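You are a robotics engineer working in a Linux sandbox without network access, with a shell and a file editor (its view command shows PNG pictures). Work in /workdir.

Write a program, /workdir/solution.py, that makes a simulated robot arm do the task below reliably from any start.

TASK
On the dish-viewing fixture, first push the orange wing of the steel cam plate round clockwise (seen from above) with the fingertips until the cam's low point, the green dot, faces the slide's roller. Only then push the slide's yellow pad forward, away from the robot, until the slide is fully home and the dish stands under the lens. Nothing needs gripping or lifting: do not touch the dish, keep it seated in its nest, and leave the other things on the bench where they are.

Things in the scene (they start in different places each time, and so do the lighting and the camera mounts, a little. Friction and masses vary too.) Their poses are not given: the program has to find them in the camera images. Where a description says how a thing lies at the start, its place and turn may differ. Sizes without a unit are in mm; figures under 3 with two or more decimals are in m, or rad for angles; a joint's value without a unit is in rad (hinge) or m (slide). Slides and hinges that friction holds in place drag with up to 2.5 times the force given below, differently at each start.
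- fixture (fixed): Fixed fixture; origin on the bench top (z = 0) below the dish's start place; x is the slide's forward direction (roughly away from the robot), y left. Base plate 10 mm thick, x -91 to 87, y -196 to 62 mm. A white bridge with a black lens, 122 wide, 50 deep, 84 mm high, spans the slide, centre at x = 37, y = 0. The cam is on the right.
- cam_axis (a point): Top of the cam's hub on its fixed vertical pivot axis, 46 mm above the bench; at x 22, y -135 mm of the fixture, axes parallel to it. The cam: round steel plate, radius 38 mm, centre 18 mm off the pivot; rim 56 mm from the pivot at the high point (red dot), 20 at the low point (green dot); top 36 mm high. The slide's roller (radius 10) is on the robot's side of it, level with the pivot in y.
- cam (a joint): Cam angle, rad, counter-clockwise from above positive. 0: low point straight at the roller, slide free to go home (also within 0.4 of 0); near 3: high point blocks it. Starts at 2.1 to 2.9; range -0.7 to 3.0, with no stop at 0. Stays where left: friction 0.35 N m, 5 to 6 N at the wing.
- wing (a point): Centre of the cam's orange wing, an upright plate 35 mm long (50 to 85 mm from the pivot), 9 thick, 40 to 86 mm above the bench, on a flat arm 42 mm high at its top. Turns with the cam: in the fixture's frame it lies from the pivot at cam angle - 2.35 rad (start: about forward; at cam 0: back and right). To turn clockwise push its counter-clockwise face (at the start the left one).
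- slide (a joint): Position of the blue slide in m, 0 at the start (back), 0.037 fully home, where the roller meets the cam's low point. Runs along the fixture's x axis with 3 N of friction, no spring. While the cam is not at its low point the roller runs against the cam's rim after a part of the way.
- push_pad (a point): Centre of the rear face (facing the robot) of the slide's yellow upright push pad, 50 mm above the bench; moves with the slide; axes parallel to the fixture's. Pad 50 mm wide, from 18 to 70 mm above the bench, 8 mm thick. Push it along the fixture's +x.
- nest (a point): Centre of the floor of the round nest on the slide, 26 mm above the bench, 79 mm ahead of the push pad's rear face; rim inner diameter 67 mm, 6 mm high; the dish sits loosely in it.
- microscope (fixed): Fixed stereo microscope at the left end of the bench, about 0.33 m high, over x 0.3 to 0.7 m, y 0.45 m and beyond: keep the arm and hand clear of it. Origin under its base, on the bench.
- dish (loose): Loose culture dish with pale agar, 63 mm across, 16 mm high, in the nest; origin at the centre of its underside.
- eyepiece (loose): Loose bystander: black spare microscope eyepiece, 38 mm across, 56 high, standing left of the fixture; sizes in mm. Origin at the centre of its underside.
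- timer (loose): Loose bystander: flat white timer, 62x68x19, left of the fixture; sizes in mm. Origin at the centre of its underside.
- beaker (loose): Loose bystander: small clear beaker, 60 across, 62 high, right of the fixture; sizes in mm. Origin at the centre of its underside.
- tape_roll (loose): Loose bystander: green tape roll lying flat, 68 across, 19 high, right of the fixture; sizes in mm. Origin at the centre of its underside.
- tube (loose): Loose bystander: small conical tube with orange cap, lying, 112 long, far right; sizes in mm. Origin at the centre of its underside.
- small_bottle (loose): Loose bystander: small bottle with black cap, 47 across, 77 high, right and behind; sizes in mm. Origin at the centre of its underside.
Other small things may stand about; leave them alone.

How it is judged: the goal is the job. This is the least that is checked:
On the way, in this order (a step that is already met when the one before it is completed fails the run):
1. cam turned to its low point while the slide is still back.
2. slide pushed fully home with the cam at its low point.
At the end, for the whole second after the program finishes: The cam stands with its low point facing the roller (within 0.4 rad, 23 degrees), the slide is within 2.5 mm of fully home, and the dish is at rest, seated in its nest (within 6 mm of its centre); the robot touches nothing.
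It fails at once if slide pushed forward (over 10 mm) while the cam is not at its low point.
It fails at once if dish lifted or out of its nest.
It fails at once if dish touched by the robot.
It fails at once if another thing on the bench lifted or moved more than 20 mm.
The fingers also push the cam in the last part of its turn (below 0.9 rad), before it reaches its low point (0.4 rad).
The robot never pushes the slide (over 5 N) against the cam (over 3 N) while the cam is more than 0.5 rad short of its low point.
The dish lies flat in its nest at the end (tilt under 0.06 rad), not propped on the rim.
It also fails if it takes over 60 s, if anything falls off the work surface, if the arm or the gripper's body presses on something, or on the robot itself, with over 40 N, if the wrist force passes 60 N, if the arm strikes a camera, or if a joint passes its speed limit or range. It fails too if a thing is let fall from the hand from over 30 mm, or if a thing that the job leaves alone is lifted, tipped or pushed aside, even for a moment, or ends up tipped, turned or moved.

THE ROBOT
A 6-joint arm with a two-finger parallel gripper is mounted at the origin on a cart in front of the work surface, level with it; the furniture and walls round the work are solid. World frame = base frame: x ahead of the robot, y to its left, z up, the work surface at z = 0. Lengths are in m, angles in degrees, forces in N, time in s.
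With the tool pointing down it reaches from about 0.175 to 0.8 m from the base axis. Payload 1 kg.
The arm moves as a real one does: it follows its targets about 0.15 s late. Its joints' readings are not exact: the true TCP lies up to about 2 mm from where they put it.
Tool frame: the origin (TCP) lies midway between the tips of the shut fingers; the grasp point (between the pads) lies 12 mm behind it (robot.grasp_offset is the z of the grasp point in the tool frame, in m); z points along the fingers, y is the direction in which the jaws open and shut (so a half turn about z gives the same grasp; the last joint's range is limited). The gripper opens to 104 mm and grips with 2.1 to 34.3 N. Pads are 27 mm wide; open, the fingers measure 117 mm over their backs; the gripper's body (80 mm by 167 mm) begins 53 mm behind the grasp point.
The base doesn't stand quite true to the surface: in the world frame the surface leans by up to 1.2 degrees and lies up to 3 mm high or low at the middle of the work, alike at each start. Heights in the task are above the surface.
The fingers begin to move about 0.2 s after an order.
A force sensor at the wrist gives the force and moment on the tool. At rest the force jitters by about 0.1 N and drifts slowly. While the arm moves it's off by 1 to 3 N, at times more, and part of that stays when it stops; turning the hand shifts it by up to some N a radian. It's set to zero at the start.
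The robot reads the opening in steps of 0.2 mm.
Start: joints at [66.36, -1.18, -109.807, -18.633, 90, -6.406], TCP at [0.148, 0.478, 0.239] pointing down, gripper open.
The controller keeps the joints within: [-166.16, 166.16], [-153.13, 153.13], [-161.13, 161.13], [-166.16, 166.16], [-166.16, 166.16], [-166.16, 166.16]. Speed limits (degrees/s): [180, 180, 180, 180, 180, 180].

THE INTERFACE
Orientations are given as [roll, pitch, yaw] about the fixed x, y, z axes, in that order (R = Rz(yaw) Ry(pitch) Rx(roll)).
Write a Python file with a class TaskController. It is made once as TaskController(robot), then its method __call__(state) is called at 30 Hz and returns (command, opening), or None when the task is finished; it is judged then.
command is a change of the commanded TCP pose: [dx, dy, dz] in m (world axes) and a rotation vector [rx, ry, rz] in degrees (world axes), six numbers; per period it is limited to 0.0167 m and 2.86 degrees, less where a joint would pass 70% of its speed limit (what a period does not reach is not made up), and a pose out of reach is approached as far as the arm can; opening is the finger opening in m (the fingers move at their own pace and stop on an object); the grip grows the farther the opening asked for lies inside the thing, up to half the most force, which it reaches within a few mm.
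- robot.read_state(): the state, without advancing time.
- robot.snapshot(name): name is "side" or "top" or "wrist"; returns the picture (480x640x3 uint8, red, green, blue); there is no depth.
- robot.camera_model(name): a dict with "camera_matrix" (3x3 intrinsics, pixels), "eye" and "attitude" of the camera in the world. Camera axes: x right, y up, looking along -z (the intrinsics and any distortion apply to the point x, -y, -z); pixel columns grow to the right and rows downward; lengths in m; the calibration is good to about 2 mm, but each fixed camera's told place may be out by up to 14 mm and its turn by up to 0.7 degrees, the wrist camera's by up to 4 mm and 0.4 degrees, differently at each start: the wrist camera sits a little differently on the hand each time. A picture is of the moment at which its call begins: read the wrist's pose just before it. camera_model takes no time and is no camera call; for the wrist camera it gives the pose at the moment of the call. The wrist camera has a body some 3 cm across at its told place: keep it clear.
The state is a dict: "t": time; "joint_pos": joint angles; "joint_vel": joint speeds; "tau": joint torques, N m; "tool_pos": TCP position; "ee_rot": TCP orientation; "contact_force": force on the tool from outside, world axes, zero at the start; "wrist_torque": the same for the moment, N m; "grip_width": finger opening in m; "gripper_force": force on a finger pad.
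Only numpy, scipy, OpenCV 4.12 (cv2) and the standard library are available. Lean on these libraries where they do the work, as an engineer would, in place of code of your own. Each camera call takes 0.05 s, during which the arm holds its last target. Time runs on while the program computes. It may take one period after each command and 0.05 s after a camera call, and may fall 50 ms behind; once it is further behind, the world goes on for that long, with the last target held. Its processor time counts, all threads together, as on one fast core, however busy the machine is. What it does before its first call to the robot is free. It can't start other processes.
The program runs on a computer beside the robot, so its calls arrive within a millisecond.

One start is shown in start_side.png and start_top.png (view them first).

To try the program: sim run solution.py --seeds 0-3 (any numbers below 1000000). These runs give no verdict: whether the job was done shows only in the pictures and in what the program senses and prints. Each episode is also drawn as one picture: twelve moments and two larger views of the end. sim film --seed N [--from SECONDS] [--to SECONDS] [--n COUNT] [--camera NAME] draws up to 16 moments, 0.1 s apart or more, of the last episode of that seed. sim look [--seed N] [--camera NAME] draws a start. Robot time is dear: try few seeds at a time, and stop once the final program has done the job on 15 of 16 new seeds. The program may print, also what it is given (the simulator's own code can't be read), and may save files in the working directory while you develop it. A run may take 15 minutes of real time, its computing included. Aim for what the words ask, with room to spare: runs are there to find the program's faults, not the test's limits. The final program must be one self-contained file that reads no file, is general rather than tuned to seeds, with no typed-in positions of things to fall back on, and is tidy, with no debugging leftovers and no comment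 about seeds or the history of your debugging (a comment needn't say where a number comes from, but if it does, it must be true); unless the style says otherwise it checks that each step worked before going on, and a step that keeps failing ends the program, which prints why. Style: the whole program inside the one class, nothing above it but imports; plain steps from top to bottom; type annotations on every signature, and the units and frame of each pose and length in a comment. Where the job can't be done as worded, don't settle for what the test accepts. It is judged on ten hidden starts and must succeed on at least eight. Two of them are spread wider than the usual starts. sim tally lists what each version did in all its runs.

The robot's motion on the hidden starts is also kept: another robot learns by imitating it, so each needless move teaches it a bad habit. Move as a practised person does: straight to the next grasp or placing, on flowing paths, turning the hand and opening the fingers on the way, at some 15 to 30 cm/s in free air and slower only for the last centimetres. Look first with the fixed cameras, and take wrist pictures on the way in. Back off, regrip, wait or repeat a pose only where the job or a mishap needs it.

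View /workdir/start_side.png

View /workdir/start_top.png

```bash
cd /workdir; ls -la; sim --help; sim run --help; sim look --help; sim film --help; nproc; python3 -c "import cv2,scipy;print(cv2.__version__,scipy.__version__)"
```

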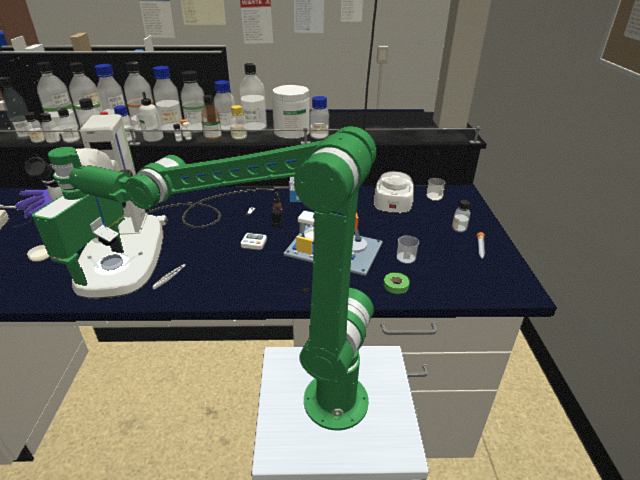

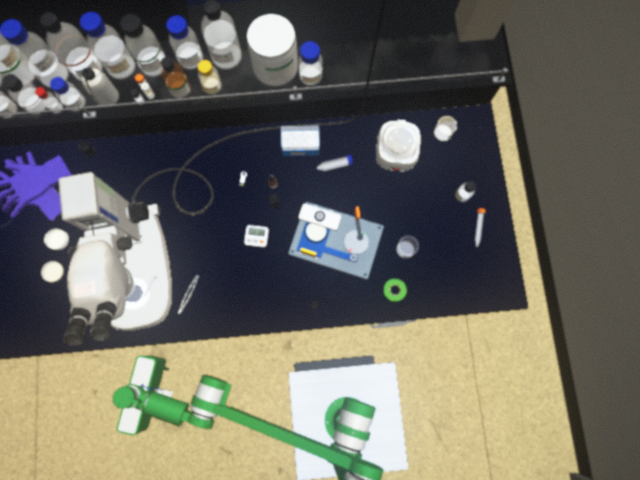

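```text
total 1020
drwxr-xr-x  3 agent agent   4096 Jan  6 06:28 .
drwxr-xr-x 23 root  root    4096 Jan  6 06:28 ..
drwxr-xr-x  2 agent agent   4096 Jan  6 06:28 pics
-rw-r--r--  1 agent agent 552057 Jan  1  1970 start_side.png
-rw-r--r--  1 agent agent 478651 Jan  1  1970 start_top.png
usage: sim [-h] {run,look,film,tally} ...

positional arguments:
  {run,look,film,tally}

options:
  -h, --help            show this help message and exit
usage: sim run [-h] [--seeds SEEDS] [--film] program

positional arguments:
  program

options:
  -h, --help     show this help message and exit
  --seeds SEEDS
  --film
usage: sim look [-h] [--seed SEED] [--camera CAMERA]

options:
  -h, --help       show this help message and exit
  --seed SEED
  --camera CAMERA
usage: sim film [-h] [--seed SEED] [--from START] [--to STOP] [--n N]
                [--camera CAMERA]

options:
  -h, --help       show this help message and exit
  --seed SEED
  --from START
  --to STOP
  --n N
  --camera CAMERA
4
4.12.0 1.16.1
```

```bash
cd /workdir; ls pics; for s in 1 2 3 4 5 6; do sim look --seed $s --camera top; done; sim look --seed 1 --camera wrist; sim look --seed 1; ls pics; python3 -c "
import cv2
a=cv2.imread('start_top.png');print(a.shape)
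cv2.imwrite('z.png',cv2.resize(a[180:300,270:430],None,fx=6,fy=6,interpolation=cv2.INTER_CUBIC))"
```

View /workdir/z.png

```text
picture: /workdir/pics/look_1.png
picture: /workdir/pics/look_2.png
picture: /workdir/pics/look_3.png
picture: /workdir/pics/look_4.png
picture: /workdir/pics/look_5.png
picture: /workdir/pics/look_6.png
picture: /workdir/pics/look_7.png
picture: /workdir/pics/look_8.png
look_1.png
look_2.png
look_3.png
look_4.png
look_5.png
look_6.png
look_7.png
look_8.png
(480, 640, 3)
```

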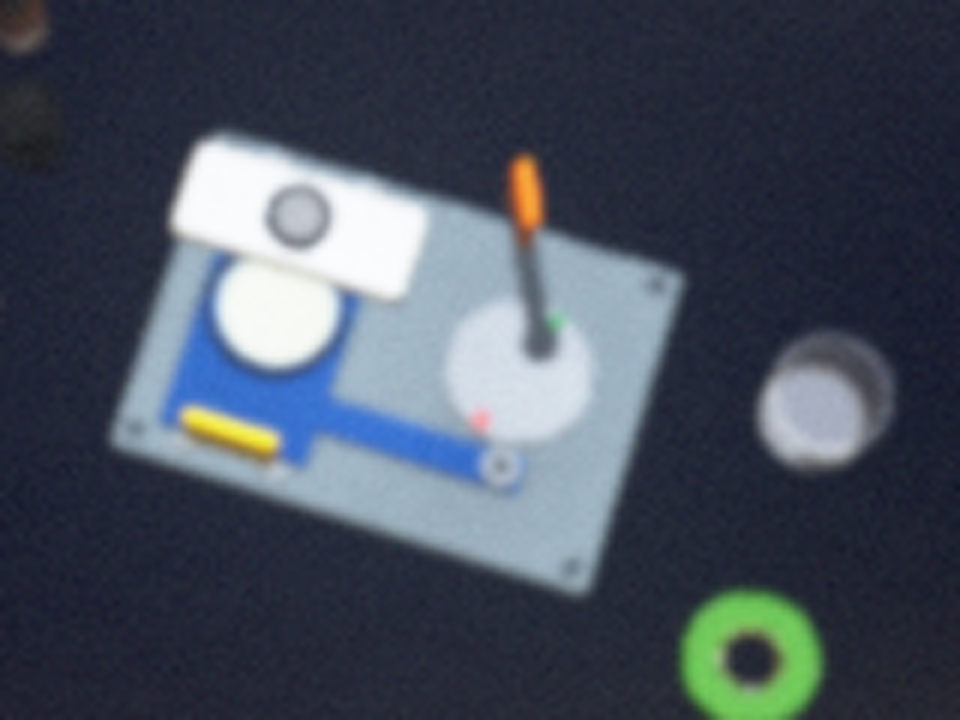

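```bash
cd /workdir; python3 -c "
import cv2,numpy as np
I=[cv2.imread(f'pics/look_{i}.png') for i in range(1,9)]
print([i.shape for i in I])
cv2.imwrite('z.png',np.vstack([np.hstack([cv2.resize(i,(640,480)) for i in I[k:k+3]]) for k in (0,3)]))
cv2.imwrite('z2.png',np.hstack(I[6:8]))"
```

View /workdir/z.png

View /workdir/z2.png

```text
[(480, 640, 3), (480, 640, 3), (480, 640, 3), (480, 640, 3), (480, 640, 3), (480, 640, 3), (480, 640, 3), (480, 640, 3)]
```

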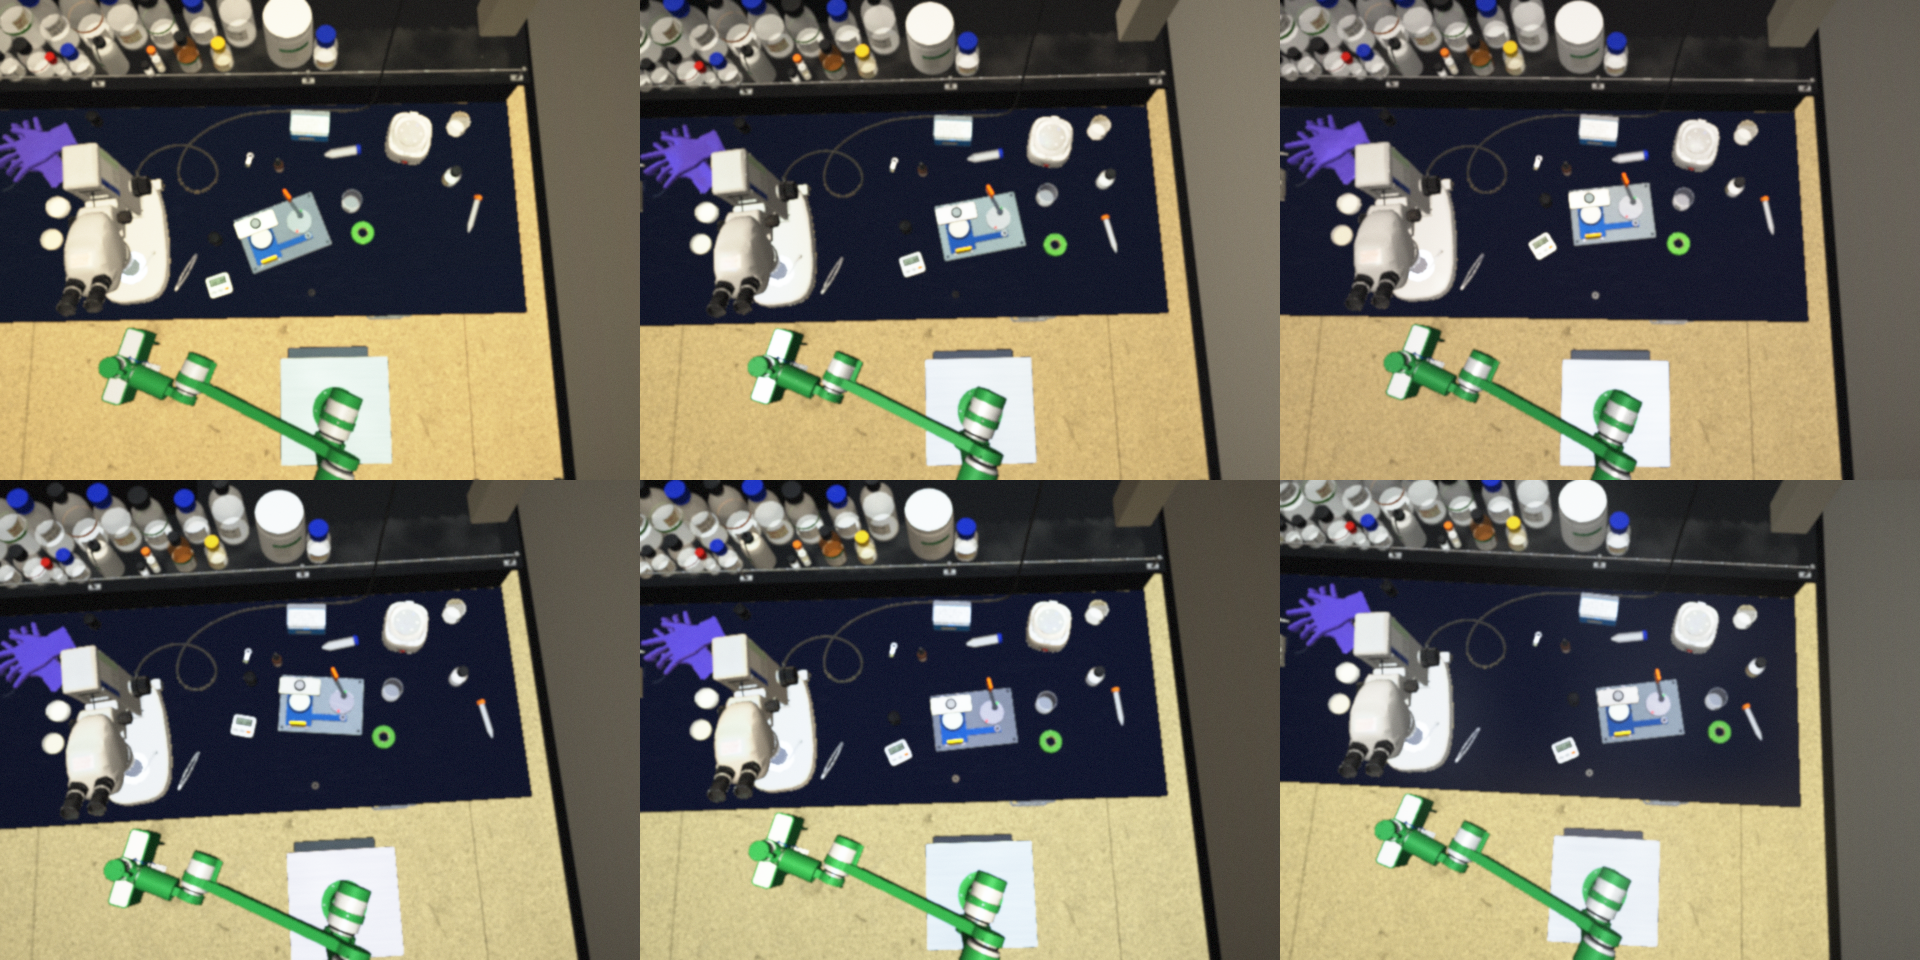

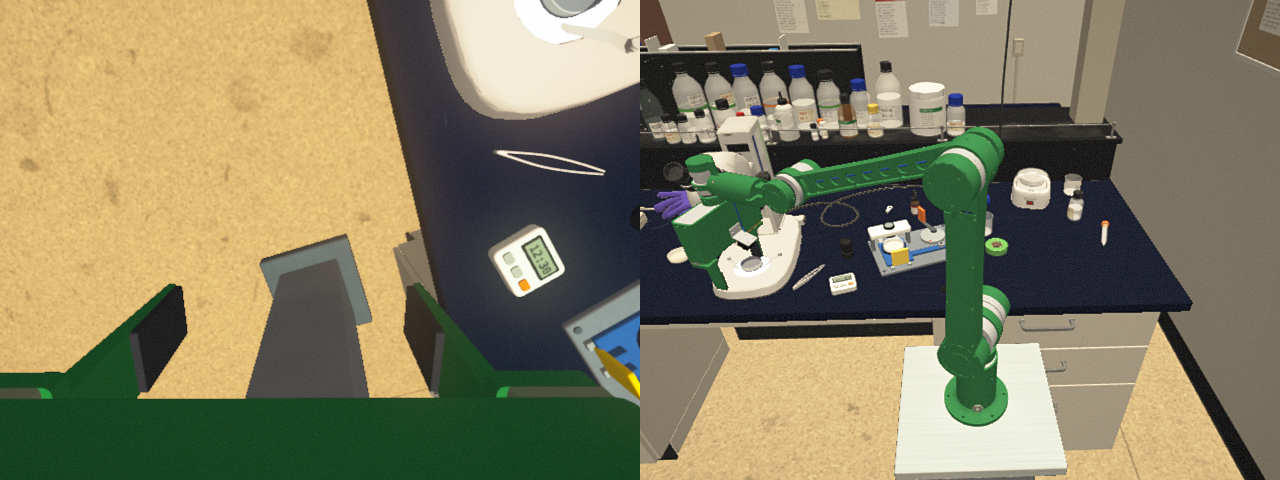

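```bash
cd /workdir; mkdir -p d; cat > probe.py <<'E'
import numpy as np, cv2
from scipy.spatial.transform import Rotation as Ro
class TaskController:
    def __init__(s, robot):
        s.r=robot
        st=robot.read_state(); print(st); print(robot.grasp_offset, [a for a in dir(robot) if a[0]!='_'])
        for n in ('top','side','wrist'): print(n, robot.camera_model(n))
        m=robot.camera_model('wrist')
        R=Ro.from_euler('xyz',st['ee_rot'],degrees=True).as_matrix()
        print(R); print('eye tool',R.T@(np.array(m['eye'])-st['tool_pos']))
        print(R.T@Ro.from_euler('xyz',m['attitude'],degrees=True).as_matrix())
    def __call__(s,st): return None
E
sim run probe.py --seeds 1
```

```text
seed 1: ran (1.3 s)
  peaks (forces smoothed over 0.04 s; joint_speed as a share of its limit): {'wrist_N': 0.01, 'joint_speed': 0.0}
  printed:
    {'t': 0.0, 'joint_pos': array([  66.23797503,   -1.17806607, -109.81038097,  -18.34104753,
             89.89953034,   -6.41958286]), 'joint_vel': array([-0.02662609, -0.00984797, -0.03196013,  0.01328787,  0.07515791,
            0.03348758]), 'tau': array([ 1.21499393e-01, -1.07125665e+01,  1.01005445e+01, -1.84000872e+00,
            3.26309909e-02,  4.57396603e-03]), 'tool_pos': array([0.14907843, 0.47612623, 0.23768143]), 'ee_rot': array([179.93272676,   0.30067441,  72.65763674]), 'contact_force': array([0., 0., 0.]), 'wrist_torque': array([0.00851372, 0.00567549, 0.00320806]), 'gripper_force': 0.0, 'grip_width': 0.103797}
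    -0.0115 ['Unreachable', 'camera_model', 'grasp_offset', 'read_state', 'snapshot']
    top {'camera_matrix': array([[528.23551071,   0.        , 317.89677283],
           [  0.        , 528.23551071, 234.00286276],
           [  0.        ,   0.        ,   1.        ]]), 'eye': array([0.18039201, 0.04353809, 1.60444046]), 'attitude': array([ 11.66954181,   0.80093717, -91.06453918])}
    side {'camera_matrix': array([[446.01082125,   0.        , 314.63847587],
           [  0.        , 446.01082125, 235.58975058],
           [  0.        ,   0.        ,   1.        ]]), 'eye': array([-0.57771589,  0.041924  ,  0.80083572]), 'attitude': array([ 55.57353149,   0.90290234, -91.77805527])}
    wrist {'camera_matrix': array([[342.57638785,   0.        , 317.89766662],
           [  0.        , 342.57638785, 239.0897144 ],
           [  0.        ,   0.        ,   1.        ]]), 'eye': array([0.17964052, 0.54733699, 0.38436719]), 'attitude': array([-16.76816502,  -0.0764479 , -17.34384578])}
    [[ 2.98076618e-01  9.54541845e-01 -4.43483586e-04]
     [ 9.54527522e-01 -2.98074635e-01 -5.35916062e-03]
     [-5.24773427e-03  1.17412318e-03 -9.99985541e-01]]
    eye tool [ 0.07631271  0.00811889 -0.14707882]
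    [[-3.28764146e-05  9.58980718e-01  2.83471306e-01]
     [ 9.99999987e-01  7.68758427e-05 -1.44092315e-04]
     [-1.59973847e-04  2.83471298e-01 -9.58980708e-01]]
1 run
```

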